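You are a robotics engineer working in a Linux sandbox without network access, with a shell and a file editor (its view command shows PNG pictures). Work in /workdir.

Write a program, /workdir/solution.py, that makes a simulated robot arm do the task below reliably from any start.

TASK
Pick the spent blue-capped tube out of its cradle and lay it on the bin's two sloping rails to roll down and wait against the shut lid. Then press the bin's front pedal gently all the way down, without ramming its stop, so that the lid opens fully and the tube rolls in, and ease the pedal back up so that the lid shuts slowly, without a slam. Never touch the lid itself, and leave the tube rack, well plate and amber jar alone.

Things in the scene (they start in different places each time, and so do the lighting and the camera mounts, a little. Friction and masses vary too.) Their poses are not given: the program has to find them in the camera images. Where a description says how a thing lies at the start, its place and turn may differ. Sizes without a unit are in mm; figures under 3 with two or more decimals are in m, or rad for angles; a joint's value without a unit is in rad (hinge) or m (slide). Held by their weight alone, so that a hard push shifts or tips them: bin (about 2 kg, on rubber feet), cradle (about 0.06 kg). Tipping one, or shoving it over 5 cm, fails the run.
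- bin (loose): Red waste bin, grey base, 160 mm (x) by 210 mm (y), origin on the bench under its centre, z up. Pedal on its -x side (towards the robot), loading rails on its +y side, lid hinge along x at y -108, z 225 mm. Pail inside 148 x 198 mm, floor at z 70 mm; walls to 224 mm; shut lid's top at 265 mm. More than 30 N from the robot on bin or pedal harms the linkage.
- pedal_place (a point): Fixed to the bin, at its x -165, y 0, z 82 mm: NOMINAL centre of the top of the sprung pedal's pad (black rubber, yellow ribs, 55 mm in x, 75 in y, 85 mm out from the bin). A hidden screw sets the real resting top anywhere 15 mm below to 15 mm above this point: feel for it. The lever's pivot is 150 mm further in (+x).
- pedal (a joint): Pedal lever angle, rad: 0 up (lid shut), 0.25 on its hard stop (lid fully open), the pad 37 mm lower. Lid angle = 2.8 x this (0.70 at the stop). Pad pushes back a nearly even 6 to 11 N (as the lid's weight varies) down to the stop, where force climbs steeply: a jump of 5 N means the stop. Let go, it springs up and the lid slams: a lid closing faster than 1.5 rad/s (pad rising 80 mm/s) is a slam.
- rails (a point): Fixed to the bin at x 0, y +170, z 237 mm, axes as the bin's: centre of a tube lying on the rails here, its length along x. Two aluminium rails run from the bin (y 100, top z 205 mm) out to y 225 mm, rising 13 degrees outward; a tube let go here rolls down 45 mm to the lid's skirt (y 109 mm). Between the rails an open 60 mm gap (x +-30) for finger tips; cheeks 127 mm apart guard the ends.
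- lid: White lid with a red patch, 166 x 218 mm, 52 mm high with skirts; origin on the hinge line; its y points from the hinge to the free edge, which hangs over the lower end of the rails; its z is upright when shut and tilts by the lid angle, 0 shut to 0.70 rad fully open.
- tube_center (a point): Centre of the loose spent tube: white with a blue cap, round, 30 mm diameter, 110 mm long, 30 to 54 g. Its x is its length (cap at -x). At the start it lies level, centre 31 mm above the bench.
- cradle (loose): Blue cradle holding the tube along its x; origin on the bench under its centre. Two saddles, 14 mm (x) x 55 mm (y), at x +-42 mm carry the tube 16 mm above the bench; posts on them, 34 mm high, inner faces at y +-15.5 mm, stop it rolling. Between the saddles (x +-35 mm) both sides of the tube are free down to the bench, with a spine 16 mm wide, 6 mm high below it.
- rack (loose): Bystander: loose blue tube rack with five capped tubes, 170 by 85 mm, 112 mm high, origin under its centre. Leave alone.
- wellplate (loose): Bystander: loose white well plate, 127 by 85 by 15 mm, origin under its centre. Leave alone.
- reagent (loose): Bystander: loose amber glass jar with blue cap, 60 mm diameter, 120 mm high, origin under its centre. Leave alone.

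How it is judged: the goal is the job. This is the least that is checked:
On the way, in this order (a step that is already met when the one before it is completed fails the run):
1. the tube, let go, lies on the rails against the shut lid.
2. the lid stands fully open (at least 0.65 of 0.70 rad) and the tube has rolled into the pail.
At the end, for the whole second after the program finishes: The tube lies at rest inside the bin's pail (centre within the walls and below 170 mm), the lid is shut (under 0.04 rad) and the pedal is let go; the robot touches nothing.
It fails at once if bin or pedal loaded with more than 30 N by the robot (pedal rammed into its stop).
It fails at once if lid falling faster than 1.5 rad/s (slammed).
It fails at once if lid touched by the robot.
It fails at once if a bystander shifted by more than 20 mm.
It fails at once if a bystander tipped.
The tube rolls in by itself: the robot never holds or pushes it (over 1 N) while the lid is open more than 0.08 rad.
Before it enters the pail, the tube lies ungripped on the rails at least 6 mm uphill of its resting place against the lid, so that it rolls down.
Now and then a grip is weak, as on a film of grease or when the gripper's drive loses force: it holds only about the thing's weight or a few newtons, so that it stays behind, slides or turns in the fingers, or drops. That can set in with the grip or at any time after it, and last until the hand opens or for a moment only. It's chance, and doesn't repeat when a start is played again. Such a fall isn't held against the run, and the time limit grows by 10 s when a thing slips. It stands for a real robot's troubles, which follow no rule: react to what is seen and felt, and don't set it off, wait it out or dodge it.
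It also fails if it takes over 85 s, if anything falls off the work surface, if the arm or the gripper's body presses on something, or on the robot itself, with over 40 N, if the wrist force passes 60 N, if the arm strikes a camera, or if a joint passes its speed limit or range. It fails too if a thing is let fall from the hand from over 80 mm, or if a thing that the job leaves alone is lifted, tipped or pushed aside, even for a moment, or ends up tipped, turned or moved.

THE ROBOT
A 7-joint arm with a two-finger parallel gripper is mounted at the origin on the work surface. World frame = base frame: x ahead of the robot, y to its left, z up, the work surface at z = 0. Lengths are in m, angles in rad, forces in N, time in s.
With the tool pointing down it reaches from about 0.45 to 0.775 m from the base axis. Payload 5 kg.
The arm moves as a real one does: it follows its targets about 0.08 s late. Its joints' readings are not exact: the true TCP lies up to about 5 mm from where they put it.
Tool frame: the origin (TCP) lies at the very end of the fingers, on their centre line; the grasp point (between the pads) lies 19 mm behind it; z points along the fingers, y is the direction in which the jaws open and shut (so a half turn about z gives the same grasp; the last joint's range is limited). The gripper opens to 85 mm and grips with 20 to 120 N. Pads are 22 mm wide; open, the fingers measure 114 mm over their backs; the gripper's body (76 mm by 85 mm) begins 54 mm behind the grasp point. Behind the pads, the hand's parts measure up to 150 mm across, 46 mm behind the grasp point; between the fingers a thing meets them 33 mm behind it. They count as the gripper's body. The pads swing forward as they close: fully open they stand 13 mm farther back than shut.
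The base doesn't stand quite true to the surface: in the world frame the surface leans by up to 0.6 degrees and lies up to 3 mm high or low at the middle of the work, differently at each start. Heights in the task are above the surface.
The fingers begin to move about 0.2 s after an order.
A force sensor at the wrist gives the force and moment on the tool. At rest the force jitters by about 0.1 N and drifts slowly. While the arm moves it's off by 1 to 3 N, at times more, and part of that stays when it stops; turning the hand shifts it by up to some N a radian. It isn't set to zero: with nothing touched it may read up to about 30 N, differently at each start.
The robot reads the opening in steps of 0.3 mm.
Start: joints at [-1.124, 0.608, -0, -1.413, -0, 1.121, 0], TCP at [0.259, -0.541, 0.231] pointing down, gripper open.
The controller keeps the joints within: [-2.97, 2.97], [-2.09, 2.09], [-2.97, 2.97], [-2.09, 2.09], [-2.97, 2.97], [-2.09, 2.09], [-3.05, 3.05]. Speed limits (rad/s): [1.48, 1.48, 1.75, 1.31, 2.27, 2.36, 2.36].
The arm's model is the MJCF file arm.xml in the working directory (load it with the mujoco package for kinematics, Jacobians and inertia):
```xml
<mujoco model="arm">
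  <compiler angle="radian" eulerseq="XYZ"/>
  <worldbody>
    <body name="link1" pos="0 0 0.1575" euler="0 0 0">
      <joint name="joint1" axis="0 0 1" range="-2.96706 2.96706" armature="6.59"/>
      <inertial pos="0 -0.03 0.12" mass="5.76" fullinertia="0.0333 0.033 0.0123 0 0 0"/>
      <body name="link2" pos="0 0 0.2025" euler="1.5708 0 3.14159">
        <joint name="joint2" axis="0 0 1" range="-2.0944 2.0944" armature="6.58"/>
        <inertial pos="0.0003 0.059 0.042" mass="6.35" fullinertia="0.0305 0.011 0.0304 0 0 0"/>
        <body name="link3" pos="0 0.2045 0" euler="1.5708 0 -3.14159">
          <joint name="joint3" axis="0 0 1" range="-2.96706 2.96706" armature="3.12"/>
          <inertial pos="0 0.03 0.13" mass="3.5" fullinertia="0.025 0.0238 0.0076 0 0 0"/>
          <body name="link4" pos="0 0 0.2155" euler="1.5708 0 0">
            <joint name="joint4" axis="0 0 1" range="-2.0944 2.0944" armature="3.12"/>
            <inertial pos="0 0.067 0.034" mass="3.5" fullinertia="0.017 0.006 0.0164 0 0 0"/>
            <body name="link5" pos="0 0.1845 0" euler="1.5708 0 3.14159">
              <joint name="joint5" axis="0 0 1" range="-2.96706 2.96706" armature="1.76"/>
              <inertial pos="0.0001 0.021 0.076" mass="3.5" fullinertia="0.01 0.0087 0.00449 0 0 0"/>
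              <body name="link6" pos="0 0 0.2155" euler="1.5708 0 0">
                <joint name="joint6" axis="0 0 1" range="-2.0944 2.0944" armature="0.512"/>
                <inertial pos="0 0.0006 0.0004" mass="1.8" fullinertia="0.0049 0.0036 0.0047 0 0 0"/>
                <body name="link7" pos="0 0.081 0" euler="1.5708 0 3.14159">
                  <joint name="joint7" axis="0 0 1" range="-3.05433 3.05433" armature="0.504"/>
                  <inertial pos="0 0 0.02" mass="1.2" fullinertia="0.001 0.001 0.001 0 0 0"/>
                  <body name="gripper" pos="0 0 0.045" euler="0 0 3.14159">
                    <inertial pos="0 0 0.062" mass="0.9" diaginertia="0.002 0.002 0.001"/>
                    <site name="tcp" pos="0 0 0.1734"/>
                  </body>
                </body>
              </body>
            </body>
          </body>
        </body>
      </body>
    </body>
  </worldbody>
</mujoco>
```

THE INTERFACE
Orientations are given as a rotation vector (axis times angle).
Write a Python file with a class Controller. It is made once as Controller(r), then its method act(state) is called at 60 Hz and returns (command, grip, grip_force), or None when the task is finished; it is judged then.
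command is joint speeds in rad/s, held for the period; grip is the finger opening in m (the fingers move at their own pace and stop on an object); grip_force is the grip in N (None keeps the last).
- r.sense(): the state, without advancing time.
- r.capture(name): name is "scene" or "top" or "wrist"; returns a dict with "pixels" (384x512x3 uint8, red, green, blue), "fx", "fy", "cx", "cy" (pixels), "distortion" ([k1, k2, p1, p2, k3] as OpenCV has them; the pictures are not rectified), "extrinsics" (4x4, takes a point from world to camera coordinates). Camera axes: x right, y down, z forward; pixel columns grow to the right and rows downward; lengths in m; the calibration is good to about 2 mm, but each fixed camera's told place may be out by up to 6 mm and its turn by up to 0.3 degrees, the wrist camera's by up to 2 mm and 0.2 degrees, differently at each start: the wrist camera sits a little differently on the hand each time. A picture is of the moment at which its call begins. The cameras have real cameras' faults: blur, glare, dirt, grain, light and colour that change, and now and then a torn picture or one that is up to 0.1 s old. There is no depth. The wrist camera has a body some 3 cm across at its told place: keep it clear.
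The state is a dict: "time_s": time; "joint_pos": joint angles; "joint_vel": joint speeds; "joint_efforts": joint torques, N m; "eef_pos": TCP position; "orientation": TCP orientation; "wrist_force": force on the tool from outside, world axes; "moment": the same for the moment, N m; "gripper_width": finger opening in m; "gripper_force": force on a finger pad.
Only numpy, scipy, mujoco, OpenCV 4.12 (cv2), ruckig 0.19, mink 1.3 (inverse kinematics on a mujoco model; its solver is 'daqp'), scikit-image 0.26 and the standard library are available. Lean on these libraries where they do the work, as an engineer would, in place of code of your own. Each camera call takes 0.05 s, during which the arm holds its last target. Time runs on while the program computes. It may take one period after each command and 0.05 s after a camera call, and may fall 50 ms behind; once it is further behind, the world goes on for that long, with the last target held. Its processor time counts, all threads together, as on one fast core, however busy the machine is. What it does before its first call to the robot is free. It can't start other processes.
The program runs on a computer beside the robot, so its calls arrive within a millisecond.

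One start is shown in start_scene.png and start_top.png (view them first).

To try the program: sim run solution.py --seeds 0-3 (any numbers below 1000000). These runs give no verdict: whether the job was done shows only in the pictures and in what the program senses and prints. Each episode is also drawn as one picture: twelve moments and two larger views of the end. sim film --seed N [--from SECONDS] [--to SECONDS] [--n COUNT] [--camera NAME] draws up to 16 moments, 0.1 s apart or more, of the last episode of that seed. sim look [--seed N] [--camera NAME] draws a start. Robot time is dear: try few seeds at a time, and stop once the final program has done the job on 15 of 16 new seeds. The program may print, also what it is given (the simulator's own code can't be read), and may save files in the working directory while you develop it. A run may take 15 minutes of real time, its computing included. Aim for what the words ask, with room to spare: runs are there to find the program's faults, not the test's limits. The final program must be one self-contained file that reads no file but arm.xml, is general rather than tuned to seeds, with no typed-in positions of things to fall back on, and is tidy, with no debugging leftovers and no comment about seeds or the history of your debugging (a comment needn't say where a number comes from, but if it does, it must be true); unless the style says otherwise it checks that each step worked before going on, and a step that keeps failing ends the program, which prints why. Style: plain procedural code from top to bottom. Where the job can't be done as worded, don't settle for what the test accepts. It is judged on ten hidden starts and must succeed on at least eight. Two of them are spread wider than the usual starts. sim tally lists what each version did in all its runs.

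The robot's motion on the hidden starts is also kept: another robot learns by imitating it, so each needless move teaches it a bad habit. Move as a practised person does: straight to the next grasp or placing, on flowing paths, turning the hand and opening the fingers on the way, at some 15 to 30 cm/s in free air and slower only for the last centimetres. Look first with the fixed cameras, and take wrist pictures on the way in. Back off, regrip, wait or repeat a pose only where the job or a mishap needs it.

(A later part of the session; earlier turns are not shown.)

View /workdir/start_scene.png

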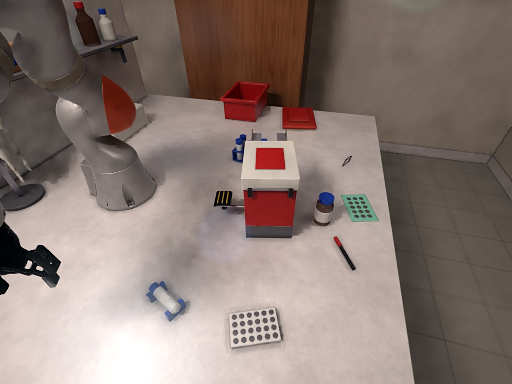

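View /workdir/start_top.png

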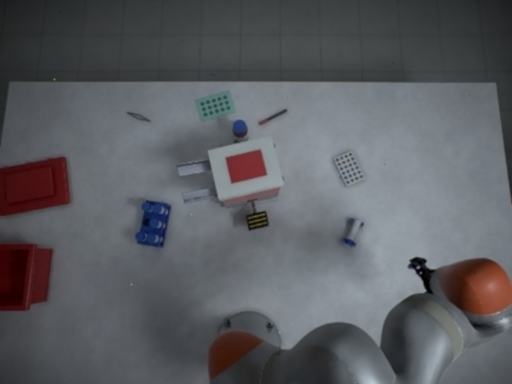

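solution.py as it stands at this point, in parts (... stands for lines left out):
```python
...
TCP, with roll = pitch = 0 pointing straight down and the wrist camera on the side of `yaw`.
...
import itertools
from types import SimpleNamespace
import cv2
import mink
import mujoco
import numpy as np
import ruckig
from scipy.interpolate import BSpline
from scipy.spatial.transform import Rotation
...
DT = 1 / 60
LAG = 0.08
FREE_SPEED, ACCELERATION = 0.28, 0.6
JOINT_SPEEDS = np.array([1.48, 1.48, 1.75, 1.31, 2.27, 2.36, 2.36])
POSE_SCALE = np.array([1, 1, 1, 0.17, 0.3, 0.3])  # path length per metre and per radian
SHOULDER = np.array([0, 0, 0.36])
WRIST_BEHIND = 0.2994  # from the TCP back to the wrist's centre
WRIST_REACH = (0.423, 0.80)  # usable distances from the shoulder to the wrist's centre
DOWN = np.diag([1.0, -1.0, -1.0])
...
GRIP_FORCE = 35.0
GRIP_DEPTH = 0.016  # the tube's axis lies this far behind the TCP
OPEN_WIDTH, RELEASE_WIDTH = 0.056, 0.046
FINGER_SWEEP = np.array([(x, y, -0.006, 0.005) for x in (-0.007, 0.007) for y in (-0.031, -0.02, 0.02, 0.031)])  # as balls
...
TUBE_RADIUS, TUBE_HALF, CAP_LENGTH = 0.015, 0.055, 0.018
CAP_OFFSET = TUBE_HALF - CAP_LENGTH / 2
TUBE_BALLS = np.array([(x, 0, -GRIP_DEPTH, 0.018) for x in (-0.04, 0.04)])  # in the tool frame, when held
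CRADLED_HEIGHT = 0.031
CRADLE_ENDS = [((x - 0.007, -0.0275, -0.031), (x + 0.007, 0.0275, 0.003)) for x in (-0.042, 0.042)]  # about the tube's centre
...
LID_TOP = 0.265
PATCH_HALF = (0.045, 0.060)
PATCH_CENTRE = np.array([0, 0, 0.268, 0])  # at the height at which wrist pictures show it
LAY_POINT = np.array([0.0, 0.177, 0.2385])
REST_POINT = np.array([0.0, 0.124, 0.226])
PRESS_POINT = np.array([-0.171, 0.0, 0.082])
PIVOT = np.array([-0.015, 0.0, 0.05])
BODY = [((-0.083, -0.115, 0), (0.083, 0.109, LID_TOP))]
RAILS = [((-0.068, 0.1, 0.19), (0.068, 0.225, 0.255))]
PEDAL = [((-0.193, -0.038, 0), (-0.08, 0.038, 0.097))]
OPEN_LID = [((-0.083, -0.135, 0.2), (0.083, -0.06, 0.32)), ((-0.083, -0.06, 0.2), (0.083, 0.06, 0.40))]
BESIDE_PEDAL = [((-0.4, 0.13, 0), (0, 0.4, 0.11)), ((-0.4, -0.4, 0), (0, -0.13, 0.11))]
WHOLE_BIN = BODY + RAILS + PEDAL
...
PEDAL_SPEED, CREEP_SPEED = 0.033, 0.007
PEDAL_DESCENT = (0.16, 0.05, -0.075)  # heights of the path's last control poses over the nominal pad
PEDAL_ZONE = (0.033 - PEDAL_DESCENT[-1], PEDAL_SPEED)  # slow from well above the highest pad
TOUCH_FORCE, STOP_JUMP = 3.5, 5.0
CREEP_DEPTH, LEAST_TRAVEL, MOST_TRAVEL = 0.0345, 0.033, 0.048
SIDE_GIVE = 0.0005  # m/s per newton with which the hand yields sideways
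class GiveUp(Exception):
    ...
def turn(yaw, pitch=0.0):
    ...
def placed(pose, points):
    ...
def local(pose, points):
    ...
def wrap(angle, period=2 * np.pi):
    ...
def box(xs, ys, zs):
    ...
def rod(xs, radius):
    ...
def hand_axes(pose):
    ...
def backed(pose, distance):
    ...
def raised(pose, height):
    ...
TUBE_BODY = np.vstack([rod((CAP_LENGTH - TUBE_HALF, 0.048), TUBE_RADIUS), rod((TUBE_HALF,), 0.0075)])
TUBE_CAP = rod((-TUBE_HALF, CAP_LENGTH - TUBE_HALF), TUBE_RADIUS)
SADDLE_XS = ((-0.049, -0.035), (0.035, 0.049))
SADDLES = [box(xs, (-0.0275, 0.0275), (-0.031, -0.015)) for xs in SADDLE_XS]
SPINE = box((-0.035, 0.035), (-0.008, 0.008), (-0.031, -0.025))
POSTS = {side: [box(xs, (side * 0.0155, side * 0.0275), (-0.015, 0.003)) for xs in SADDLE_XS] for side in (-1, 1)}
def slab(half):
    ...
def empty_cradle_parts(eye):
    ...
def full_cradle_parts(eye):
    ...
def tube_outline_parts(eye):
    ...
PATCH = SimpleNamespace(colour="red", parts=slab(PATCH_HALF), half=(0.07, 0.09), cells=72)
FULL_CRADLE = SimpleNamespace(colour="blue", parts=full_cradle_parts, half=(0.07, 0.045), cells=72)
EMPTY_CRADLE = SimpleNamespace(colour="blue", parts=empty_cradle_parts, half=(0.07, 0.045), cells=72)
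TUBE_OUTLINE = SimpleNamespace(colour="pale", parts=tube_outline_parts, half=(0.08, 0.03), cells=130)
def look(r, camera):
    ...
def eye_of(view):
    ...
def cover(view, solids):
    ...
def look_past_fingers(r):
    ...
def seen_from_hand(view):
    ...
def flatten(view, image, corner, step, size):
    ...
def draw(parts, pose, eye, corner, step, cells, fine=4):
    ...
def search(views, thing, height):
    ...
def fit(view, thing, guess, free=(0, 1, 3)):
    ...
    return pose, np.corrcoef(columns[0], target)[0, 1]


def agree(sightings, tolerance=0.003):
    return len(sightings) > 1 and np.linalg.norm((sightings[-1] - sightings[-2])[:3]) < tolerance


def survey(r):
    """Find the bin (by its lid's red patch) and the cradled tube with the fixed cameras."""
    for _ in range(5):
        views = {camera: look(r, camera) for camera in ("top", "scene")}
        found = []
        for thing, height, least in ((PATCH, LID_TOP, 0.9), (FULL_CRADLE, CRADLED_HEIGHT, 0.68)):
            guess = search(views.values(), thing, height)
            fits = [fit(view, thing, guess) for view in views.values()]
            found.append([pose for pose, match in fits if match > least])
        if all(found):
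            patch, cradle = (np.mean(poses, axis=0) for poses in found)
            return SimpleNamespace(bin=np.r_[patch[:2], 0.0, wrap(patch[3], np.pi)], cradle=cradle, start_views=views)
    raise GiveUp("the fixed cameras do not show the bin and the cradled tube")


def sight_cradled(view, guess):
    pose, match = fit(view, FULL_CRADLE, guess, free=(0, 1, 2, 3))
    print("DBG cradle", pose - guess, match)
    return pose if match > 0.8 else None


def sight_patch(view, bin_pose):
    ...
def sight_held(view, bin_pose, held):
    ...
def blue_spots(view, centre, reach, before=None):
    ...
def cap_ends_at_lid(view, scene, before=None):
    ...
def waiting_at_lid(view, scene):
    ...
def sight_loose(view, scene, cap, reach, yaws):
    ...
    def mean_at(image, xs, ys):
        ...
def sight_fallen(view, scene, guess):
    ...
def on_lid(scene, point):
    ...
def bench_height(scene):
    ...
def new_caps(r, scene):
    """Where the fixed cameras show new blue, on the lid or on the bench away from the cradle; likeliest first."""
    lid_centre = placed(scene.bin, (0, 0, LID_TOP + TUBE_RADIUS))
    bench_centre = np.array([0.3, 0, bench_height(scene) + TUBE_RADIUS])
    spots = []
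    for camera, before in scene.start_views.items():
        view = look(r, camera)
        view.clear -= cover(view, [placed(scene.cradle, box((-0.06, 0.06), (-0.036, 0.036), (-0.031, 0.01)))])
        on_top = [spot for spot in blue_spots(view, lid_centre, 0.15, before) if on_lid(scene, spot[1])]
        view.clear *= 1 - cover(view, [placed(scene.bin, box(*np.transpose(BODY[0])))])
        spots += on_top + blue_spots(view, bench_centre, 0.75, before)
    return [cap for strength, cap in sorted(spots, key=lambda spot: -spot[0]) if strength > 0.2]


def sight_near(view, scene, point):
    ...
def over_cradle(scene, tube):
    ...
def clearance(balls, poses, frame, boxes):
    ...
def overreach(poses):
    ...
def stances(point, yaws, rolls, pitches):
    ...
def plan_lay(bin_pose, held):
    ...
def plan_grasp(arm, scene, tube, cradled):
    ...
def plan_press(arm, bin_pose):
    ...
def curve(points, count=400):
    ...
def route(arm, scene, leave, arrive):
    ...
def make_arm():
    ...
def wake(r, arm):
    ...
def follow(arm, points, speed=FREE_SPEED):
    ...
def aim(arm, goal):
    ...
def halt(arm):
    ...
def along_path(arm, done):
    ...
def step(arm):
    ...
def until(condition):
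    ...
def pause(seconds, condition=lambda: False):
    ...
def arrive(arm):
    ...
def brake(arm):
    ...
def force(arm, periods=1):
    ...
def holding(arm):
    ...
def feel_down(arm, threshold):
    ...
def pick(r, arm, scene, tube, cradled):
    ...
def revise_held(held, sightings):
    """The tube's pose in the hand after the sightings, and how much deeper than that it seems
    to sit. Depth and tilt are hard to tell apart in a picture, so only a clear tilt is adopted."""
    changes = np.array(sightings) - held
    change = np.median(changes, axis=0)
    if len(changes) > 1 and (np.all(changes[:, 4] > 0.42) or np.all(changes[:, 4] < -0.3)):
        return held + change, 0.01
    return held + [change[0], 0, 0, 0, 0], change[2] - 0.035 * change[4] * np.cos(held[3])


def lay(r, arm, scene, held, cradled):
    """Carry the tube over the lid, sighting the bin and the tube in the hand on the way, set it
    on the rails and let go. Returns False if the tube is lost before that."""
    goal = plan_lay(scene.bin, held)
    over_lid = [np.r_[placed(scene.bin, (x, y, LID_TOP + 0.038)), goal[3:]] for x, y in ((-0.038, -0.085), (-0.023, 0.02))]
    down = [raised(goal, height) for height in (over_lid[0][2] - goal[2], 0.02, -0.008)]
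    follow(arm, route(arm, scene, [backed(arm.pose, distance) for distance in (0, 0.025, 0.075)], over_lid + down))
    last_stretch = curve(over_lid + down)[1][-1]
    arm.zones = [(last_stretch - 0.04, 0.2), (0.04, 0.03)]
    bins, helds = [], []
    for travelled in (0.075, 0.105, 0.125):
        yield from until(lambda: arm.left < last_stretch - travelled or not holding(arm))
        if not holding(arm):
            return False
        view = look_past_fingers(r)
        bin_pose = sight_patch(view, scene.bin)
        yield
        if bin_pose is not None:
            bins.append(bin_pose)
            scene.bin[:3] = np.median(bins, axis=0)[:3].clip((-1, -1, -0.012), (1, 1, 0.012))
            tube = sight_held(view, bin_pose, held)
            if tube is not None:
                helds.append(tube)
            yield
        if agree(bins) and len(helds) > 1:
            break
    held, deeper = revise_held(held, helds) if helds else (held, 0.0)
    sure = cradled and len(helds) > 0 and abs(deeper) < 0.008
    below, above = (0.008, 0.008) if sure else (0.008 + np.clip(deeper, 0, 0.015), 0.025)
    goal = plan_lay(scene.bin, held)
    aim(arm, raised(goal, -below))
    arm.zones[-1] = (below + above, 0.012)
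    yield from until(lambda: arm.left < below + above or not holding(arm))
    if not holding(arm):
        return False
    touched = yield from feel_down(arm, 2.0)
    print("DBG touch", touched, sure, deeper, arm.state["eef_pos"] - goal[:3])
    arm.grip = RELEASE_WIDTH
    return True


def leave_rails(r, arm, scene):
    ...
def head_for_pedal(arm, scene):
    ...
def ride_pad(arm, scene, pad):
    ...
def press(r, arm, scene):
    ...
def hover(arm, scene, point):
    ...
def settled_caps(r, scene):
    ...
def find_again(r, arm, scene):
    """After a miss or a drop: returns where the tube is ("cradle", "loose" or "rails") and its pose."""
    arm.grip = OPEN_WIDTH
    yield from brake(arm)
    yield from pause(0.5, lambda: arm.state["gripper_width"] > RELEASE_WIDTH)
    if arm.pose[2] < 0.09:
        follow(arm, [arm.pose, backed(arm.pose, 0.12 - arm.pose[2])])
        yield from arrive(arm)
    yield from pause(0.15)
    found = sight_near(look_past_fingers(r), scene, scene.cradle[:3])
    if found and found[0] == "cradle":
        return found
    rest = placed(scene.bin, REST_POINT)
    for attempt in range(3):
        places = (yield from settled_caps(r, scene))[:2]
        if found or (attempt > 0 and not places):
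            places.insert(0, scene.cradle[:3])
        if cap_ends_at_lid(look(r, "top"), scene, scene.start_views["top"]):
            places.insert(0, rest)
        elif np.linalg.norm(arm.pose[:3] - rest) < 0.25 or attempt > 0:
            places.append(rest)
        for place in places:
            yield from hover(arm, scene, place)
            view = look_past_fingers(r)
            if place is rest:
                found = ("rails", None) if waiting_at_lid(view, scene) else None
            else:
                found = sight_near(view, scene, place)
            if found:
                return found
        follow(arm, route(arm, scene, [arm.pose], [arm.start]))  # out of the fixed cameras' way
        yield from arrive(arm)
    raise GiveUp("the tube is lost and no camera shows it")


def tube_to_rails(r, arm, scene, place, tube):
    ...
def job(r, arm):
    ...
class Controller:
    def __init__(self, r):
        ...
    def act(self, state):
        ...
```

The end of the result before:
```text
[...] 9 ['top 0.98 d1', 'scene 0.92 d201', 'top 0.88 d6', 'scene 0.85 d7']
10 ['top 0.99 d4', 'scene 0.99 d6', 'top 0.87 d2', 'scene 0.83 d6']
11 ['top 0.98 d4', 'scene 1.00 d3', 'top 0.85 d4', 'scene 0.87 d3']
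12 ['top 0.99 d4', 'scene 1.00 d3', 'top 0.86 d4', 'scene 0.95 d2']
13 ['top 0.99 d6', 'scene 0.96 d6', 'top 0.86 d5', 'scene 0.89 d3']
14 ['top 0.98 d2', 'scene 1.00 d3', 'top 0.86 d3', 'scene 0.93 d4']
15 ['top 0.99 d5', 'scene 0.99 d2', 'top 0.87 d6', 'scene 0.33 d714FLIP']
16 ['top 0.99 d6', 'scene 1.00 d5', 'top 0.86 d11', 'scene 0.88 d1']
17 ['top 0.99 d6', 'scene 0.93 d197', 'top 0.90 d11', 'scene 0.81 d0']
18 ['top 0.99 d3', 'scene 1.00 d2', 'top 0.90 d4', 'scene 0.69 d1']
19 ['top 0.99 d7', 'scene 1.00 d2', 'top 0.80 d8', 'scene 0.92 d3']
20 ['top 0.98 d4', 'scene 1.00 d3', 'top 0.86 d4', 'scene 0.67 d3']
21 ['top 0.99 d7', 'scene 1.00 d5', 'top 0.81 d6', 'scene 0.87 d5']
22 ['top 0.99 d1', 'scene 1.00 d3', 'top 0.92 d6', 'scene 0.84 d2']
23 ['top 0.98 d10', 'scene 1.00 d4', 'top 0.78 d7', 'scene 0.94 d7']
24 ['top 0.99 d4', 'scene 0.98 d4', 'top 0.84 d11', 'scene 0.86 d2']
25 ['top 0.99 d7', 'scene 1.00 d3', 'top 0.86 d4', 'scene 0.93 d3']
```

```bash
cd /workdir; python - <<'E'
exec(open('ed.py').read())
a=s.index("def survey(");b=s.index("def sight_cradled(")
s=s[:a]+'''def locate(views, thing, height, least):
    """A thing's pose from the fixed cameras, or None if it matches in neither by `least`."""
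    candidates = []
    for searched in (views, views[:1], views[1:]):
        guess = search(searched, thing, height)
        candidates.append([fit(view, thing, guess) for view in views])
        if all(match > least for _, match in candidates[-1]):
            break
    best = max(candidates, key=lambda fits: sum(max(match, 0) ** 4 for _, match in fits))
    poses = [pose for pose, match in best if match > least]
    return np.mean(poses, axis=0) if poses else None


def survey(r):
    """Find the bin (by its lid's red patch) and the cradled tube with the fixed cameras."""
    for _ in range(5):
        views = {camera: look(r, camera) for camera in ("top", "scene")}
        patch = locate(list(views.values()), PATCH, LID_TOP, 0.9)
        cradle = locate(list(views.values()), FULL_CRADLE, CRADLED_HEIGHT, 0.65)
        if patch is not None and cradle is not None:
            bin_pose = np.r_[patch[:2], 0.0, wrap(patch[3], np.pi)]  # the pedal faces the robot
            return SimpleNamespace(bin=bin_pose, cradle=cradle, start_views=views, cap_end=None)
    raise GiveUp("the fixed cameras do not show the bin and the cradled tube")


'''+s[b:]
rep('''    changes = np.array(sightings) - held
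    change = np.median(changes, axis=0)
    if len(changes) > 1 and (np.all(changes[:, 4] > 0.42) or np.all(changes[:, 4] < -0.3)):
''','''    changes = np.array(sightings) - held - [0, 0, 0.0045, 0, 0.13 * np.cos(held[3])]  # less the fit's usual bias
    change = np.median(changes, axis=0)
    if len(changes) > 1 and np.all(changes[:, 4] * np.sign(change[4]) > 0.3):
''')
rep("""        spots += on_top + blue_spots(view, bench_centre, 0.75, before)
    return [cap for strength, cap in sorted(spots, key=lambda spot: -spot[0]) if strength > 0.2]""",
"""        least = 0.35 if camera == "scene" else 0.18  # the scene camera's colours are stronger and noisier
        spots += [spot for spot in on_top + blue_spots(view, bench_centre, 0.75, before) if spot[0] > least]
    return [cap for _, cap in sorted(spots, key=lambda spot: -spot[0])]""")
rep("""        elif np.linalg.norm(arm.pose[:3] - rest) < 0.25 or attempt > 0:""","""        elif np.linalg.norm(arm.pose[:3] - rest) < 0.3 or attempt > 0:""")
save()
open('dev.py','w').write(s)
s=''.join(l for l in s.splitlines(True) if '"DBG' not in l)
rep("    touched = yield from feel_down(arm, 2.0)\n","    yield from feel_down(arm, 2.0)  # a weak grip gives way unfelt; the path's end is then low enough\n")
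save()
E
awk 'length>125' solution.py | wc -l; cat solution.py
```

```text
4
"""Lay the spent tube on the bin's rails, then work the pedal so that it rolls in.

The job is one generator, `job`, at the end of this file; every `yield` lets one control
period pass, in which `step` moves the hand on along its path.

A thing's pose is (x, y, z, yaw[, pitch]). A hand pose is (x, y, z, yaw, roll, pitch) of the
TCP, with roll = pitch = 0 pointing straight down and the wrist camera on the side of `yaw`.
"""
import itertools
from types import SimpleNamespace

import cv2
import mink
import mujoco
import numpy as np
import ruckig
from scipy.interpolate import BSpline
from scipy.spatial.transform import Rotation

cv2.setNumThreads(1)

# The arm
DT = 1 / 60
LAG = 0.08
FREE_SPEED, ACCELERATION = 0.28, 0.6
JOINT_SPEEDS = np.array([1.48, 1.48, 1.75, 1.31, 2.27, 2.36, 2.36])
POSE_SCALE = np.array([1, 1, 1, 0.17, 0.3, 0.3])  # path length per metre and per radian
SHOULDER = np.array([0, 0, 0.36])
WRIST_BEHIND = 0.2994  # from the TCP back to the wrist's centre
WRIST_REACH = (0.423, 0.80)  # usable distances from the shoulder to the wrist's centre
DOWN = np.diag([1.0, -1.0, -1.0])

# The grip
GRIP_FORCE = 35.0
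GRIP_DEPTH = 0.016  # the tube's axis lies this far behind the TCP
OPEN_WIDTH, RELEASE_WIDTH = 0.056, 0.046
FINGER_SWEEP = np.array([(x, y, -0.006, 0.005) for x in (-0.007, 0.007) for y in (-0.031, -0.02, 0.02, 0.031)])  # as balls

# The tube
TUBE_RADIUS, TUBE_HALF, CAP_LENGTH = 0.015, 0.055, 0.018
CAP_OFFSET = TUBE_HALF - CAP_LENGTH / 2
TUBE_BALLS = np.array([(x, 0, -GRIP_DEPTH, 0.018) for x in (-0.04, 0.04)])  # in the tool frame, when held
CRADLED_HEIGHT = 0.031
CRADLE_ENDS = [((x - 0.007, -0.0275, -0.031), (x + 0.007, 0.0275, 0.003)) for x in (-0.042, 0.042)]  # about the tube's centre

# The bin, in its own frame; obstacles are boxes given by two corners
LID_TOP = 0.265
PATCH_HALF = (0.045, 0.060)
PATCH_CENTRE = np.array([0, 0, 0.268, 0])  # at the height at which wrist pictures show it
LAY_POINT = np.array([0.0, 0.177, 0.2385])
REST_POINT = np.array([0.0, 0.124, 0.226])
PRESS_POINT = np.array([-0.171, 0.0, 0.082])
PIVOT = np.array([-0.015, 0.0, 0.05])
BODY = [((-0.083, -0.115, 0), (0.083, 0.109, LID_TOP))]
RAILS = [((-0.068, 0.1, 0.19), (0.068, 0.225, 0.255))]
PEDAL = [((-0.193, -0.038, 0), (-0.08, 0.038, 0.097))]
OPEN_LID = [((-0.083, -0.135, 0.2), (0.083, -0.06, 0.32)), ((-0.083, -0.06, 0.2), (0.083, 0.06, 0.40))]
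BESIDE_PEDAL = [((-0.4, 0.13, 0), (0, 0.4, 0.11)), ((-0.4, -0.4, 0), (0, -0.13, 0.11))]
WHOLE_BIN = BODY + RAILS + PEDAL

# The pedal
PEDAL_SPEED, CREEP_SPEED = 0.033, 0.007
PEDAL_DESCENT = (0.16, 0.05, -0.075)  # heights of the path's last control poses over the nominal pad
PEDAL_ZONE = (0.033 - PEDAL_DESCENT[-1], PEDAL_SPEED)  # slow from well above the highest pad
TOUCH_FORCE, STOP_JUMP = 3.5, 5.0
CREEP_DEPTH, LEAST_TRAVEL, MOST_TRAVEL = 0.0345, 0.033, 0.048
SIDE_GIVE = 0.0005  # m/s per newton with which the hand yields sideways


class GiveUp(Exception):
    """A step has kept failing."""


# ---------------------------------------------------------------- geometry

def turn(yaw, pitch=0.0):
    cy, sy, cp, sp = np.cos(yaw), np.sin(yaw), np.cos(pitch), np.sin(pitch)
    return np.array([[cy * cp, -sy, cy * sp], [sy * cp, cy, sy * sp], [-sp, 0.0, cp]])


def placed(pose, points):
    """From a thing's frame to the world."""
    return np.asarray(points) @ turn(*pose[3:]).T + pose[:3]


def local(pose, points):
    """From the world to a thing's frame."""
    return (np.asarray(points) - pose[:3]) @ turn(*pose[3:])


def wrap(angle, period=2 * np.pi):
    return (angle + period / 2) % period - period / 2


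def box(xs, ys, zs):
    return np.array(list(itertools.product(xs, ys, zs)), float)


def rod(xs, radius):
    angles = np.linspace(0, 2 * np.pi, 16, endpoint=False)
    return np.array([[x, radius * np.cos(a), radius * np.sin(a)] for x in xs for a in angles])


def hand_axes(pose):
    return Rotation.from_euler("ZXY", pose[..., 3:]).as_matrix() @ DOWN


def backed(pose, distance):
    """The hand pose drawn back along the fingers."""
    result = np.array(pose, float)
    result[..., :3] -= distance * hand_axes(result)[..., 2]
    return result


def raised(pose, height):
    return pose + [0, 0, height, 0, 0, 0]


# ---------------------------------------------------------------- what things look like
# A thing is a list of convex parts, far ones first, each of which has the thing's colour (1)
# or hides it (0). `half` is the half size of the area around it that is compared.

TUBE_BODY = np.vstack([rod((CAP_LENGTH - TUBE_HALF, 0.048), TUBE_RADIUS), rod((TUBE_HALF,), 0.0075)])
TUBE_CAP = rod((-TUBE_HALF, CAP_LENGTH - TUBE_HALF), TUBE_RADIUS)
SADDLE_XS = ((-0.049, -0.035), (0.035, 0.049))
SADDLES = [box(xs, (-0.0275, 0.0275), (-0.031, -0.015)) for xs in SADDLE_XS]
SPINE = box((-0.035, 0.035), (-0.008, 0.008), (-0.031, -0.025))
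POSTS = {side: [box(xs, (side * 0.0155, side * 0.0275), (-0.015, 0.003)) for xs in SADDLE_XS] for side in (-1, 1)}


def slab(half):
    corners = box((-half[0], half[0]), (-half[1], half[1]), (0,))
    return lambda eye: [(corners, 1)]


def empty_cradle_parts(eye):
    return [(part, 1) for part in (SPINE, *SADDLES, *POSTS[-1], *POSTS[1])]


def full_cradle_parts(eye):
    near = 1 if eye[1] > 0 else -1
    tube = [(TUBE_BODY, 0), (TUBE_CAP, 1)]
    if eye[0] > CAP_LENGTH - TUBE_HALF:
        tube.reverse()
    return [(part, 1) for part in (SPINE, *SADDLES, *POSTS[-near])] + tube + [(part, 1) for part in POSTS[near]]


def tube_outline_parts(eye):
    return [(part * [1, 1.05, 1.05], 1) for part in (TUBE_BODY, TUBE_CAP)]  # it shows a little thicker than it is


PATCH = SimpleNamespace(colour="red", parts=slab(PATCH_HALF), half=(0.07, 0.09), cells=72)
FULL_CRADLE = SimpleNamespace(colour="blue", parts=full_cradle_parts, half=(0.07, 0.045), cells=72)
EMPTY_CRADLE = SimpleNamespace(colour="blue", parts=empty_cradle_parts, half=(0.07, 0.045), cells=72)
TUBE_OUTLINE = SimpleNamespace(colour="pale", parts=tube_outline_parts, half=(0.08, 0.03), cells=130)


# ---------------------------------------------------------------- seeing

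def look(r, camera):
    """A picture as maps of redness, blueness and brightness, with the camera's geometry."""
    shot = r.capture(camera)
    rgb = shot["pixels"].astype(np.float32)
    sample = rgb[::8, ::8].reshape(-1, 3)
    brightness = sample.sum(1)
    white = np.median(sample[brightness >= np.median(brightness)], axis=0) + 1
    red, green, blue = cv2.split(rgb / white)
    return SimpleNamespace(
        K=np.array([[shot["fx"], 0, shot["cx"]], [0, shot["fy"], shot["cy"]], [0, 0, 1.0]]),
        distortion=np.asarray(shot["distortion"], float), E=shot["extrinsics"],
        red=np.clip((red - green) / (red + 0.1), -0.1, 1), blue=np.clip((blue - red) / (blue + 0.1), -0.1, 1),
        grey=(red + green + blue) / 3, clear=np.ones_like(red))


def eye_of(view):
    return -view.E[:3, :3].T @ view.E[:3, 3]


def cover(view, solids):
    """1 in the pixels in which the given convex solids appear, else 0."""
    mask = np.zeros_like(view.clear)
    for points in solids:
        seen = points @ view.E[:3, :3].T + view.E[:3, 3]
        pixels = seen[:, :2] / seen[:, 2:] * np.diag(view.K)[:2] + view.K[:2, 2]
        cv2.fillConvexPoly(mask, cv2.convexHull(np.rint(pixels).astype(np.int32)), 1.0)
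    return mask


def look_past_fingers(r):
    """A wrist picture with the gripper masked out. `hand` takes points from the hand's frame
    (origin at the TCP, z back along the fingers) to the world."""
    state = r.sense()
    view = look(r, "wrist")
    view.hand = np.eye(4)
    view.hand[:3, :3] = Rotation.from_rotvec(state["orientation"]).as_matrix() @ DOWN
    view.hand[:3, 3] = state["eef_pos"]
    inner = state["gripper_width"] / 2 - 0.003
    solids = [box((-0.02, 0.02), (-0.08, 0.08), (0.062, 0.09))]
    for side in (-1, 1):
        solids.append(box((-0.014, 0.014), (side * inner, side * (inner + 0.02)), (-0.002, 0.06)))
        solids.append(box((-0.022, 0.022), (side * (inner - 0.004), side * 0.075), (0.042, 0.08)))
    view.clear -= cover(seen_from_hand(view), solids)
    return view


def seen_from_hand(view):
    return SimpleNamespace(**{**vars(view), "E": view.E @ view.hand})


def flatten(view, image, corner, step, size):
    """The image resampled onto a grid in the level plane through `corner`."""
    plane = np.array([[step, 0, corner[0]], [0, step, corner[1]], [0, 0, corner[2]], [0, 0, 1]])
    to_grid = np.linalg.inv(view.E[:3] @ plane)
    maps = cv2.initUndistortRectifyMap(view.K, view.distortion, to_grid, np.eye(3), size, cv2.CV_32FC1)
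    return cv2.remap(image, *maps, cv2.INTER_LINEAR)


def draw(parts, pose, eye, corner, step, cells, fine=4):
    """How a thing seen from `eye` would look after `flatten`."""
    canvas = np.zeros((cells * fine, cells * fine), np.uint8)
    axes = turn(*pose[3:])
    for points, value in parts(axes.T @ (eye - pose[:3])):
        rays = points @ axes.T + (pose[:3] - eye)
        flat = eye[:2] + rays[:, :2] * ((corner[2] - eye[2]) / rays[:, 2:])
        pixels = ((flat - corner[:2]) / step + 0.5) * fine - 0.5
        cv2.fillConvexPoly(canvas, cv2.convexHull(np.rint(pixels * 16).astype(np.int32)), 255 * value, cv2.LINE_8, 4)
    return cv2.resize(canvas, (cells, cells), interpolation=cv2.INTER_AREA).astype(np.float32) / 255


def search(views, thing, height):
    """The rough pose at which a thing best matches the pictures, anywhere in the arm's range."""
    step, corner, size = 0.004, np.array([0.1, -0.8, height]), (220, 380)
    flat = sum(flatten(view, getattr(view, thing.colour), corner, step, size) for view in views)
    flat = cv2.GaussianBlur(flat, (0, 0), 1.0)
    flat[::2, ::2] += 0.1  # a contrast floor, so that faint stains cannot score well
    middle = round(max(thing.half) / step)
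    best_score, best_pose = -1.0, None
    for yaw in np.radians(np.arange(-180, 180, 10)):
        template = draw(thing.parts, np.array([middle * step, middle * step, 0, yaw]), np.array([0, 0, 99.0]),
                        np.zeros(3), step, 2 * middle + 1)
        scores = cv2.matchTemplate(flat, cv2.GaussianBlur(template, (0, 0), 1.0), cv2.TM_CCOEFF_NORMED)
        _, score, _, at = cv2.minMaxLoc(scores)
        if score > best_score:
            best_score, best_pose = score, np.r_[corner[:2] + (np.array(at) + middle) * step, height, yaw]
    return best_pose


def fit(view, thing, guess, free=(0, 1, 3)):
    """Adjust the `free` parts of a pose until the drawn thing matches the picture, from
    blurred to sharp. Returns the pose and the correlation reached."""
    cells, eye = thing.cells, eye_of(view)
    step = 2 * np.hypot(*thing.half) / cells
    corner = guess[:3] - (cells - 1) / 2 * np.array([step, step, 0])
    seen = flatten(view, getattr(view, thing.colour), corner, step, (cells, cells))
    clear = flatten(view, view.clear, corner, step, (cells, cells)) > 0.99
    nudges = np.diag([0.001, 0.001, 0.003, 0.015, 0.05])[list(free), :len(guess)]
    pose = guess.copy()
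    for blur in (3.0, 3.0, 2.0, 1.5, 1.0, 1.0, 1.0):
        used = clear & (draw(slab(thing.half), pose, eye, corner, step, cells, 1) > 0)
        if used.sum() < 300:
            return guess, 0.0
        drawn = [draw(thing.parts, at, eye, corner, step, cells) for at in (pose, *(pose + nudges), *(pose - nudges))]
        slopes = [(more - less) / 2 for more, less in zip(drawn[1:], drawn[1 + len(free):])]
        target, *columns = [cv2.GaussianBlur(image * used, (0, 0), blur)[used]
                            for image in (seen, drawn[0], np.ones_like(seen), *slopes)]
        gain, _, *moves = np.linalg.lstsq(np.transpose(columns), target, rcond=None)[0]
        if gain < 0.03:
            return guess, 0.0
        pose += np.clip(np.array(moves) / gain, -8, 8) @ nudges
    return pose, np.corrcoef(columns[0], target)[0, 1]


def agree(sightings, tolerance=0.003):
    return len(sightings) > 1 and np.linalg.norm((sightings[-1] - sightings[-2])[:3]) < tolerance


def locate(views, thing, height, least):
    """A thing's pose from the fixed cameras, or None if it matches in neither by `least`."""
    candidates = []
    for searched in (views, views[:1], views[1:]):
        guess = search(searched, thing, height)
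        candidates.append([fit(view, thing, guess) for view in views])
        if all(match > least for _, match in candidates[-1]):
            break
    best = max(candidates, key=lambda fits: sum(max(match, 0) ** 4 for _, match in fits))
    poses = [pose for pose, match in best if match > least]
    return np.mean(poses, axis=0) if poses else None


def survey(r):
    """Find the bin (by its lid's red patch) and the cradled tube with the fixed cameras."""
    for _ in range(5):
        views = {camera: look(r, camera) for camera in ("top", "scene")}
        patch = locate(list(views.values()), PATCH, LID_TOP, 0.9)
        cradle = locate(list(views.values()), FULL_CRADLE, CRADLED_HEIGHT, 0.65)
        if patch is not None and cradle is not None:
            bin_pose = np.r_[patch[:2], 0.0, wrap(patch[3], np.pi)]  # the pedal faces the robot
            return SimpleNamespace(bin=bin_pose, cradle=cradle, start_views=views, cap_end=None)
    raise GiveUp("the fixed cameras do not show the bin and the cradled tube")


def sight_cradled(view, guess):
    pose, match = fit(view, FULL_CRADLE, guess, free=(0, 1, 2, 3))
    return pose if match > 0.8 else None


def sight_patch(view, bin_pose):
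    """The bin's pose from a wrist picture of the lid, taken with the tube in the hand."""
    tube = rod((-0.065, 0.065), TUBE_RADIUS + 0.004) + [0, 0, GRIP_DEPTH]
    past_tube = SimpleNamespace(**{**vars(view), "clear": view.clear * (1 - cover(seen_from_hand(view), [tube]))})
    pose, match = fit(past_tube, PATCH, bin_pose + PATCH_CENTRE, free=(0, 1, 2, 3))
    return pose - PATCH_CENTRE if match > 0.85 else None


def sight_held(view, bin_pose, held):
    """The tube's pose in the hand, from its outline against the red patch."""
    backdrop = placed(bin_pose, box(*[(0.004 - half, half - 0.004) for half in PATCH_HALF], (LID_TOP,)))
    from_hand = seen_from_hand(view)
    from_hand.clear = view.clear * cover(view, [backdrop])
    from_hand.pale = -view.red
    pose, match = fit(from_hand, TUBE_OUTLINE, held, free=(0, 1, 2, 4))
    return pose if match > 0.9 else None


def blue_spots(view, centre, reach, before=None):
    """(Strength, place) of each cap-sized blue spot around `centre` and at its height,
    leaving out what was blue in the view `before`."""
    step = 0.003
    cells = 2 * round(reach / step) + 1
    corner = centre - cells // 2 * np.array([step, step, 0])
    blue = view.blue if before is None else view.blue - cv2.dilate(before.blue.clip(0), np.ones((3, 3)))
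    flat = cv2.GaussianBlur(flatten(view, blue * view.clear, corner, step, (cells, cells)), (0, 0), 1.5)
    flat -= np.median(flat).clip(0)
    count, labels, stats, _ = cv2.connectedComponentsWithStats((flat > 0.08).astype(np.uint8))
< truncated lines 336-618 >
...s >= done
    gaps = np.r_[arm.lengths[ahead] - done, [arm.left - distance for distance, _ in arm.zones]]
    speeds = np.r_[arm.bend_speeds[ahead], [speed for _, speed in arm.zones]]
    allowed = np.sqrt(speeds ** 2 + 1.6 * ACCELERATION * (gaps - arm.rate * DT).clip(0)).min()
    wanted = min(arm.speed, max(allowed, 0.004), max(0.02, 0.7 * arm.rate / (arm.strain + 1e-9)) if arm.strain > 0.5 else np.inf)
    arm.rate += np.clip(wanted - arm.rate, -1.5 * ACCELERATION * DT, ACCELERATION * DT)
    arm.left = max(0.0, arm.left - arm.rate * DT)
    shifting = arm.smoother.update(arm.shift, arm.next_shift) == ruckig.Result.Working
    arm.next_shift.pass_to_input(arm.shift)
    arm.moving = shifting or arm.left > 0
    arm.pose = along_path(arm, arm.lengths[-1] - arm.left)
    arm.hand_task.set_target(mink.SE3.from_rotation_and_translation(mink.SO3.from_matrix(hand_axes(arm.pose)), arm.pose[:3]))
    joint_speeds = mink.solve_ik(arm.config, [arm.hand_task, arm.elbow_task], DT, "daqp", damping=1e-5, limits=arm.limits)
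    arm.config.integrate_inplace(joint_speeds, DT)
    arm.strain = np.max(np.abs(joint_speeds) / JOINT_SPEEDS)
    return joint_speeds


def until(condition):
    while not condition():
        yield


def pause(seconds, condition=lambda: False):
    """Wait so long, or until the condition holds."""
    for _ in range(round(seconds / DT)):
        if condition():
            return
        yield


def arrive(arm):
    yield
    yield from until(lambda: not arm.moving)


def brake(arm):
    arm.speed = 0.0
    yield from until(lambda: arm.rate < 1e-6)


def force(arm, periods=1):
    """The wrist force, averaged over the last control periods."""
    return np.mean(arm.forces[-periods:], axis=0)


def holding(arm):
    return abs(arm.state["gripper_width"] - 2 * TUBE_RADIUS) < 0.008


def feel_down(arm, threshold):
    """Go on down the path until something pushes back, and stop there. Returns whether it did."""
    yield from pause(0.15)
    while arm.moving:
        if force(arm)[2] - np.median(np.array(arm.forces[-30:])[:, 2]) > threshold:
            halt(arm)
            return True
        yield
    return False


# ---------------------------------------------------------------- the steps of the job

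def pick(r, arm, scene, tube, cradled):
    """Grasp the tube, correcting by wrist pictures on the way down. Returns its pose in the
    hand's frame, or None if the fingers do not hold it."""
    grasp = plan_grasp(arm, scene, tube, cradled)
    on_bench = tube[2] - bench_height(scene) < TUBE_RADIUS + 0.002 and not cradled
    end = backed(grasp, -0.014 * on_bench)  # the bench's height is found by touch
    height = arm.pose[2] - grasp[2]
    if np.linalg.norm((backed(grasp, height) - arm.pose) * POSE_SCALE) < 0.6 * height:
        follow(arm, [arm.pose, backed(grasp, 0.6 * height), backed(grasp, 0.2 * height), end])
    else:
        follow(arm, route(arm, scene, [arm.pose], [backed(grasp, 0.135), backed(grasp, 0.045), end]))
    arm.zones = [(0.11, 0.16), (0.015, 0.07) if cradled else (0.04, 0.018)]
    arm.grip = OPEN_WIDTH
    sightings, seen = [], tube
    for distance in (0.12, 0.085, 0.06):
        yield from until(lambda: arm.left < distance)
        view = look_past_fingers(r)
        pose = sight_cradled(view, seen) if cradled else sight_fallen(view, scene, seen)
        if pose is not None:
            sightings.append(pose)
            seen = np.median(sightings, axis=0)
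            seen[2] = np.clip(seen[2], tube[2] - 0.009, tube[2] + 0.009)
            aim(arm, end + np.r_[seen - tube, 0, 0])
        yield
        if agree(sightings):
            break
    if cradled:
        scene.cradle = seen
        yield from until(lambda: arm.left < 0.006)
    else:
        yield from until(lambda: arm.left < 0.04)
        if (yield from feel_down(arm, 3.0)):
            follow(arm, [arm.pose, backed(arm.pose, 0.006)])  # room for the pads' forward swing
            yield from arrive(arm)
    arm.grip = 0.0
    yield from pause(1.0, lambda: arm.state["gripper_force"] > 0.7 * GRIP_FORCE)
    yield from pause(0.05)
    if not holding(arm):
        return None
    flipped = np.cos(grasp[3] - tube[3]) < 0
    return np.r_[(tube[:3] - grasp[:3]) @ hand_axes(grasp) @ DOWN, np.pi * flipped, grasp[5] if flipped else -grasp[5]]


def revise_held(held, sightings):
    """The tube's pose in the hand after the sightings, and how much deeper than that it seems
    to sit. Depth and tilt are hard to tell apart in a picture, so only a clear tilt is adopted."""
    changes = np.array(sightings) - held - [0, 0, 0.0045, 0, 0.13 * np.cos(held[3])]  # less the fit's usual bias
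    change = np.median(changes, axis=0)
    if len(changes) > 1 and np.all(changes[:, 4] * np.sign(change[4]) > 0.3):
        return held + change, 0.01
    return held + [change[0], 0, 0, 0, 0], change[2] - 0.035 * change[4] * np.cos(held[3])


def lay(r, arm, scene, held, cradled):
    """Carry the tube over the lid, sighting the bin and the tube in the hand on the way, set it
    on the rails and let go. Returns False if the tube is lost before that."""
    goal = plan_lay(scene.bin, held)
    over_lid = [np.r_[placed(scene.bin, (x, y, LID_TOP + 0.038)), goal[3:]] for x, y in ((-0.038, -0.085), (-0.023, 0.02))]
    down = [raised(goal, height) for height in (over_lid[0][2] - goal[2], 0.02, -0.008)]
    follow(arm, route(arm, scene, [backed(arm.pose, distance) for distance in (0, 0.025, 0.075)], over_lid + down))
    last_stretch = curve(over_lid + down)[1][-1]
    arm.zones = [(last_stretch - 0.04, 0.2), (0.04, 0.03)]
    bins, helds = [], []
    for travelled in (0.075, 0.105, 0.125):
        yield from until(lambda: arm.left < last_stretch - travelled or not holding(arm))
        if not holding(arm):
            return False
        view = look_past_fingers(r)
        bin_pose = sight_patch(view, scene.bin)
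        yield
        if bin_pose is not None:
            bins.append(bin_pose)
            scene.bin[:3] = np.median(bins, axis=0)[:3].clip((-1, -1, -0.012), (1, 1, 0.012))
            tube = sight_held(view, bin_pose, held)
            if tube is not None:
                helds.append(tube)
            yield
        if agree(bins) and len(helds) > 1:
            break
    held, deeper = revise_held(held, helds) if helds else (held, 0.0)
    sure = cradled and len(helds) > 0 and abs(deeper) < 0.008
    below, above = (0.008, 0.008) if sure else (0.008 + np.clip(deeper, 0, 0.015), 0.025)
    goal = plan_lay(scene.bin, held)
    aim(arm, raised(goal, -below))
    arm.zones[-1] = (below + above, 0.012)
    yield from until(lambda: arm.left < below + above or not holding(arm))
    if not holding(arm):
        return False
    yield from feel_down(arm, 2.0)  # a weak grip gives way unfelt; the path's end is then low enough
    arm.grip = RELEASE_WIDTH
    return True


def leave_rails(r, arm, scene):
    """Lift off the rails and swing round towards the pedal, checking on the way that the tube
    has rolled down to the lid. Returns whether it has; the hand is then still moving."""
    pad = plan_press(arm, scene.bin)
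    yield from pause(1.0, lambda: arm.state["gripper_width"] > RELEASE_WIDTH - 0.008)
    up = [raised(arm.pose, height) for height in (0, 0.02, 0.075)]
    corner = np.r_[placed(scene.bin, (-0.17, 0.16, 0.30)), (2 * arm.pose[3:] + pad[3:]) / 3]
    follow(arm, [*up, corner, *[raised(pad, height) for height in PEDAL_DESCENT]])
    arm.zones = [PEDAL_ZONE]
    for x in (-0.05, -0.07):
        yield from until(lambda: local(scene.bin, arm.state["eef_pos"])[0] < x)
        if waiting_at_lid(look_past_fingers(r), scene):
            return True
        yield
    return False


def head_for_pedal(arm, scene):
    """Set off for the pedal from wherever the hand is."""
    pad = plan_press(arm, scene.bin)
    down = [raised(pad, height) for height in PEDAL_DESCENT]
    if np.hypot(*(arm.pose - pad)[:2]) < 0.02:
        follow(arm, [arm.pose, np.r_[arm.pose[:2], down[-1][2], arm.pose[3:]]])
    else:
        follow(arm, route(arm, scene, [arm.pose], down))
    arm.zones = [PEDAL_ZONE]


def ride_pad(arm, scene, pad):
    """Keep the finger tips on their spot of the pad: follow its arc, and yield to side forces."""
    depth = np.clip(pad.top - arm.pose[2], 0, MOST_TRAVEL)
    over_pivot = pad.top - scene.bin[2] - PIVOT[2]
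    swing = depth * (over_pivot - depth / 2) / (PRESS_POINT[0] - PIVOT[0])
    if force(arm, 2)[2] - pad.unloaded[2] > TOUCH_FORCE:
        pad.give += SIDE_GIVE * DT * (force(arm, 2) - pad.unloaded)[:2]
    offset = pad.give + swing * turn(scene.bin[3])[:2, 0]
    aim(arm, np.r_[pad.spot + offset, arm.path[-1][2:]])


def press(r, arm, scene):
    """Feel for the pad, press it to its stop, and ease it back up.
    Returns what went wrong, or None."""
    arm.grip = 0.0
    yield from until(lambda: arm.left < arm.zones[0][0])
    yield from pause(0.2)
    pad = SimpleNamespace(spot=arm.path[-1][:2], give=np.zeros(2), top=arm.pose[2], unloaded=force(arm, 6))
    loads, on_stop, depth = [], False, 0.0
    while arm.left > 0 and depth < MOST_TRAVEL and not on_stop:
        load = (force(arm, 2) - pad.unloaded)[2]
        if load < TOUCH_FORCE and depth < 0.006:
            pad.top, loads = arm.state["eef_pos"][2], []
        else:
            loads.append(load)
        depth = pad.top - arm.state["eef_pos"][2]
        on_stop = load > 20 or (depth > 0.01 and load > np.median(loads) + STOP_JUMP)
        arm.speed = PEDAL_SPEED if pad.top - arm.pose[2] < CREEP_DEPTH else CREEP_SPEED
        ride_pad(arm, scene, pad)
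        if not on_stop:
            yield
    halt(arm)
    rolled_in = False
    for _ in range(4):
        yield from pause(0.35)
        rolled_in = scene.cap_end not in cap_ends_at_lid(look(r, "top"), scene, scene.start_views["top"])
        if rolled_in:
            break
    follow(arm, [arm.pose, raised(arm.pose, pad.top + 0.035 - arm.pose[2])], speed=PEDAL_SPEED)
    rising = []
    while arm.state["eef_pos"][2] < pad.top + 0.004:
        rising.append((arm.state["eef_pos"][2], force(arm, 2)[2]))
        ride_pad(arm, scene, pad)
        yield
    let_go_at = max((height for height, push in rising if push > force(arm, 2)[2] + 2.5), default=0.0)
    arm.speed = FREE_SPEED
    yield from arrive(arm)
    if not on_stop or depth < LEAST_TRAVEL:
        return "the pedal did not go down to its stop"
    if not rolled_in:
        return "the tube is still on the rails"
    if let_go_at < pad.top - 0.003:
        return "the lid did not shut"
    return None


def hover(arm, scene, point):
    """Bring the wrist camera over a point, with the hand well clear of the bin."""
    bearing = np.arctan2(point[1], point[0])
    poses = np.vstack([stances(point + [0, 0, height], bearing + np.radians((-60, 0, 60)), (-15, 0, 15), range(-30, 31, 10))
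                       for height in (0.14, 0.2, 0.3)])
    poses[:, :2] -= hand_axes(poses)[:, :2, 2] * (poses[:, 2:3] - point[2]) + 0.04 * hand_axes(poses)[:, :2, 0]
    cost = (0.1 * np.abs(poses[:, 3] - arm.pose[3]) + np.abs(poses[:, 4:]).sum(1) + 5 * poses[:, 2]
            + 60 * (0.03 - clearance(arm.balls, poses, scene.bin, WHOLE_BIN)).clip(0) + 200 * overreach(poses))
    follow(arm, route(arm, scene, [arm.pose], [poses[np.argmin(cost)]]))
    yield from arrive(arm)
    yield from pause(0.2)


def settled_caps(r, scene):
    """`new_caps`, once the likeliest one has stopped moving."""
    caps = new_caps(r, scene)
    for _ in range(15):
        yield from pause(0.25)
        earlier, caps = caps, new_caps(r, scene)
        if not (earlier or caps) or (caps and any(np.linalg.norm(caps[0] - cap) < 0.003 for cap in earlier)):
            break
    return caps


def find_again(r, arm, scene):
    """After a miss or a drop: returns where the tube is ("cradle", "loose" or "rails") and its pose."""
    arm.grip = OPEN_WIDTH
    yield from brake(arm)
    yield from pause(0.5, lambda: arm.state["gripper_width"] > RELEASE_WIDTH)
    if arm.pose[2] < 0.09:
        follow(arm, [arm.pose, backed(arm.pose, 0.12 - arm.pose[2])])
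        yield from arrive(arm)
    yield from pause(0.15)
    found = sight_near(look_past_fingers(r), scene, scene.cradle[:3])
    if found and found[0] == "cradle":
        return found
    rest = placed(scene.bin, REST_POINT)
    for attempt in range(3):
        places = (yield from settled_caps(r, scene))[:2]
        if found or (attempt > 0 and not places):
            places.insert(0, scene.cradle[:3])
        if cap_ends_at_lid(look(r, "top"), scene, scene.start_views["top"]):
            places.insert(0, rest)
        elif np.linalg.norm(arm.pose[:3] - rest) < 0.3 or attempt > 0:
            places.append(rest)
        for place in places:
            yield from hover(arm, scene, place)
            view = look_past_fingers(r)
            if place is rest:
                found = ("rails", None) if waiting_at_lid(view, scene) else None
            else:
                found = sight_near(view, scene, place)
            if found:
                return found
        follow(arm, route(arm, scene, [arm.pose], [arm.start]))  # out of the fixed cameras' way
        yield from arrive(arm)
    raise GiveUp("the tube is lost and no camera shows it")


def tube_to_rails(r, arm, scene, place, tube):
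    """Get the tube to wait against the lid; the hand is then on its way to the pedal."""
    for _ in range(5):
        if place == "rails":
            head_for_pedal(arm, scene)
            return
        held = yield from pick(r, arm, scene, tube, place == "cradle")
        if held is None:
            print("The fingers missed the tube.")
        elif not (yield from lay(r, arm, scene, held, place == "cradle")):
            print("The tube slipped out of the fingers.")
        elif (yield from leave_rails(r, arm, scene)):
            return
        else:
            print("The tube was not seen against the lid.")
        place, tube = yield from find_again(r, arm, scene)
    raise GiveUp("the tube could not be brought onto the rails")


def job(r, arm):
    try:
        wake(r, arm)
        scene = survey(r)
        yield from tube_to_rails(r, arm, scene, "cradle", scene.cradle)
        trouble = yield from press(r, arm, scene)
        if trouble:
            print(f"Pressing again: {trouble}.")
            head_for_pedal(arm, scene)
            trouble = yield from press(r, arm, scene)
        if trouble:
            raise GiveUp(trouble)
        print("Done: the tube is in the bin and the lid is shut.")
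    except GiveUp as reason:
        print(f"Stopped: {reason}.")


class Controller:
    def __init__(self, r):
        self.arm = make_arm()
        self.job = job(r, self.arm)

    def act(self, state):
        self.arm.state = state
        self.arm.forces.append(np.array(state["wrist_force"]))
        try:
            next(self.job)
        except StopIteration:
            return None
        return step(self.arm), self.arm.grip, GRIP_FORCE
```

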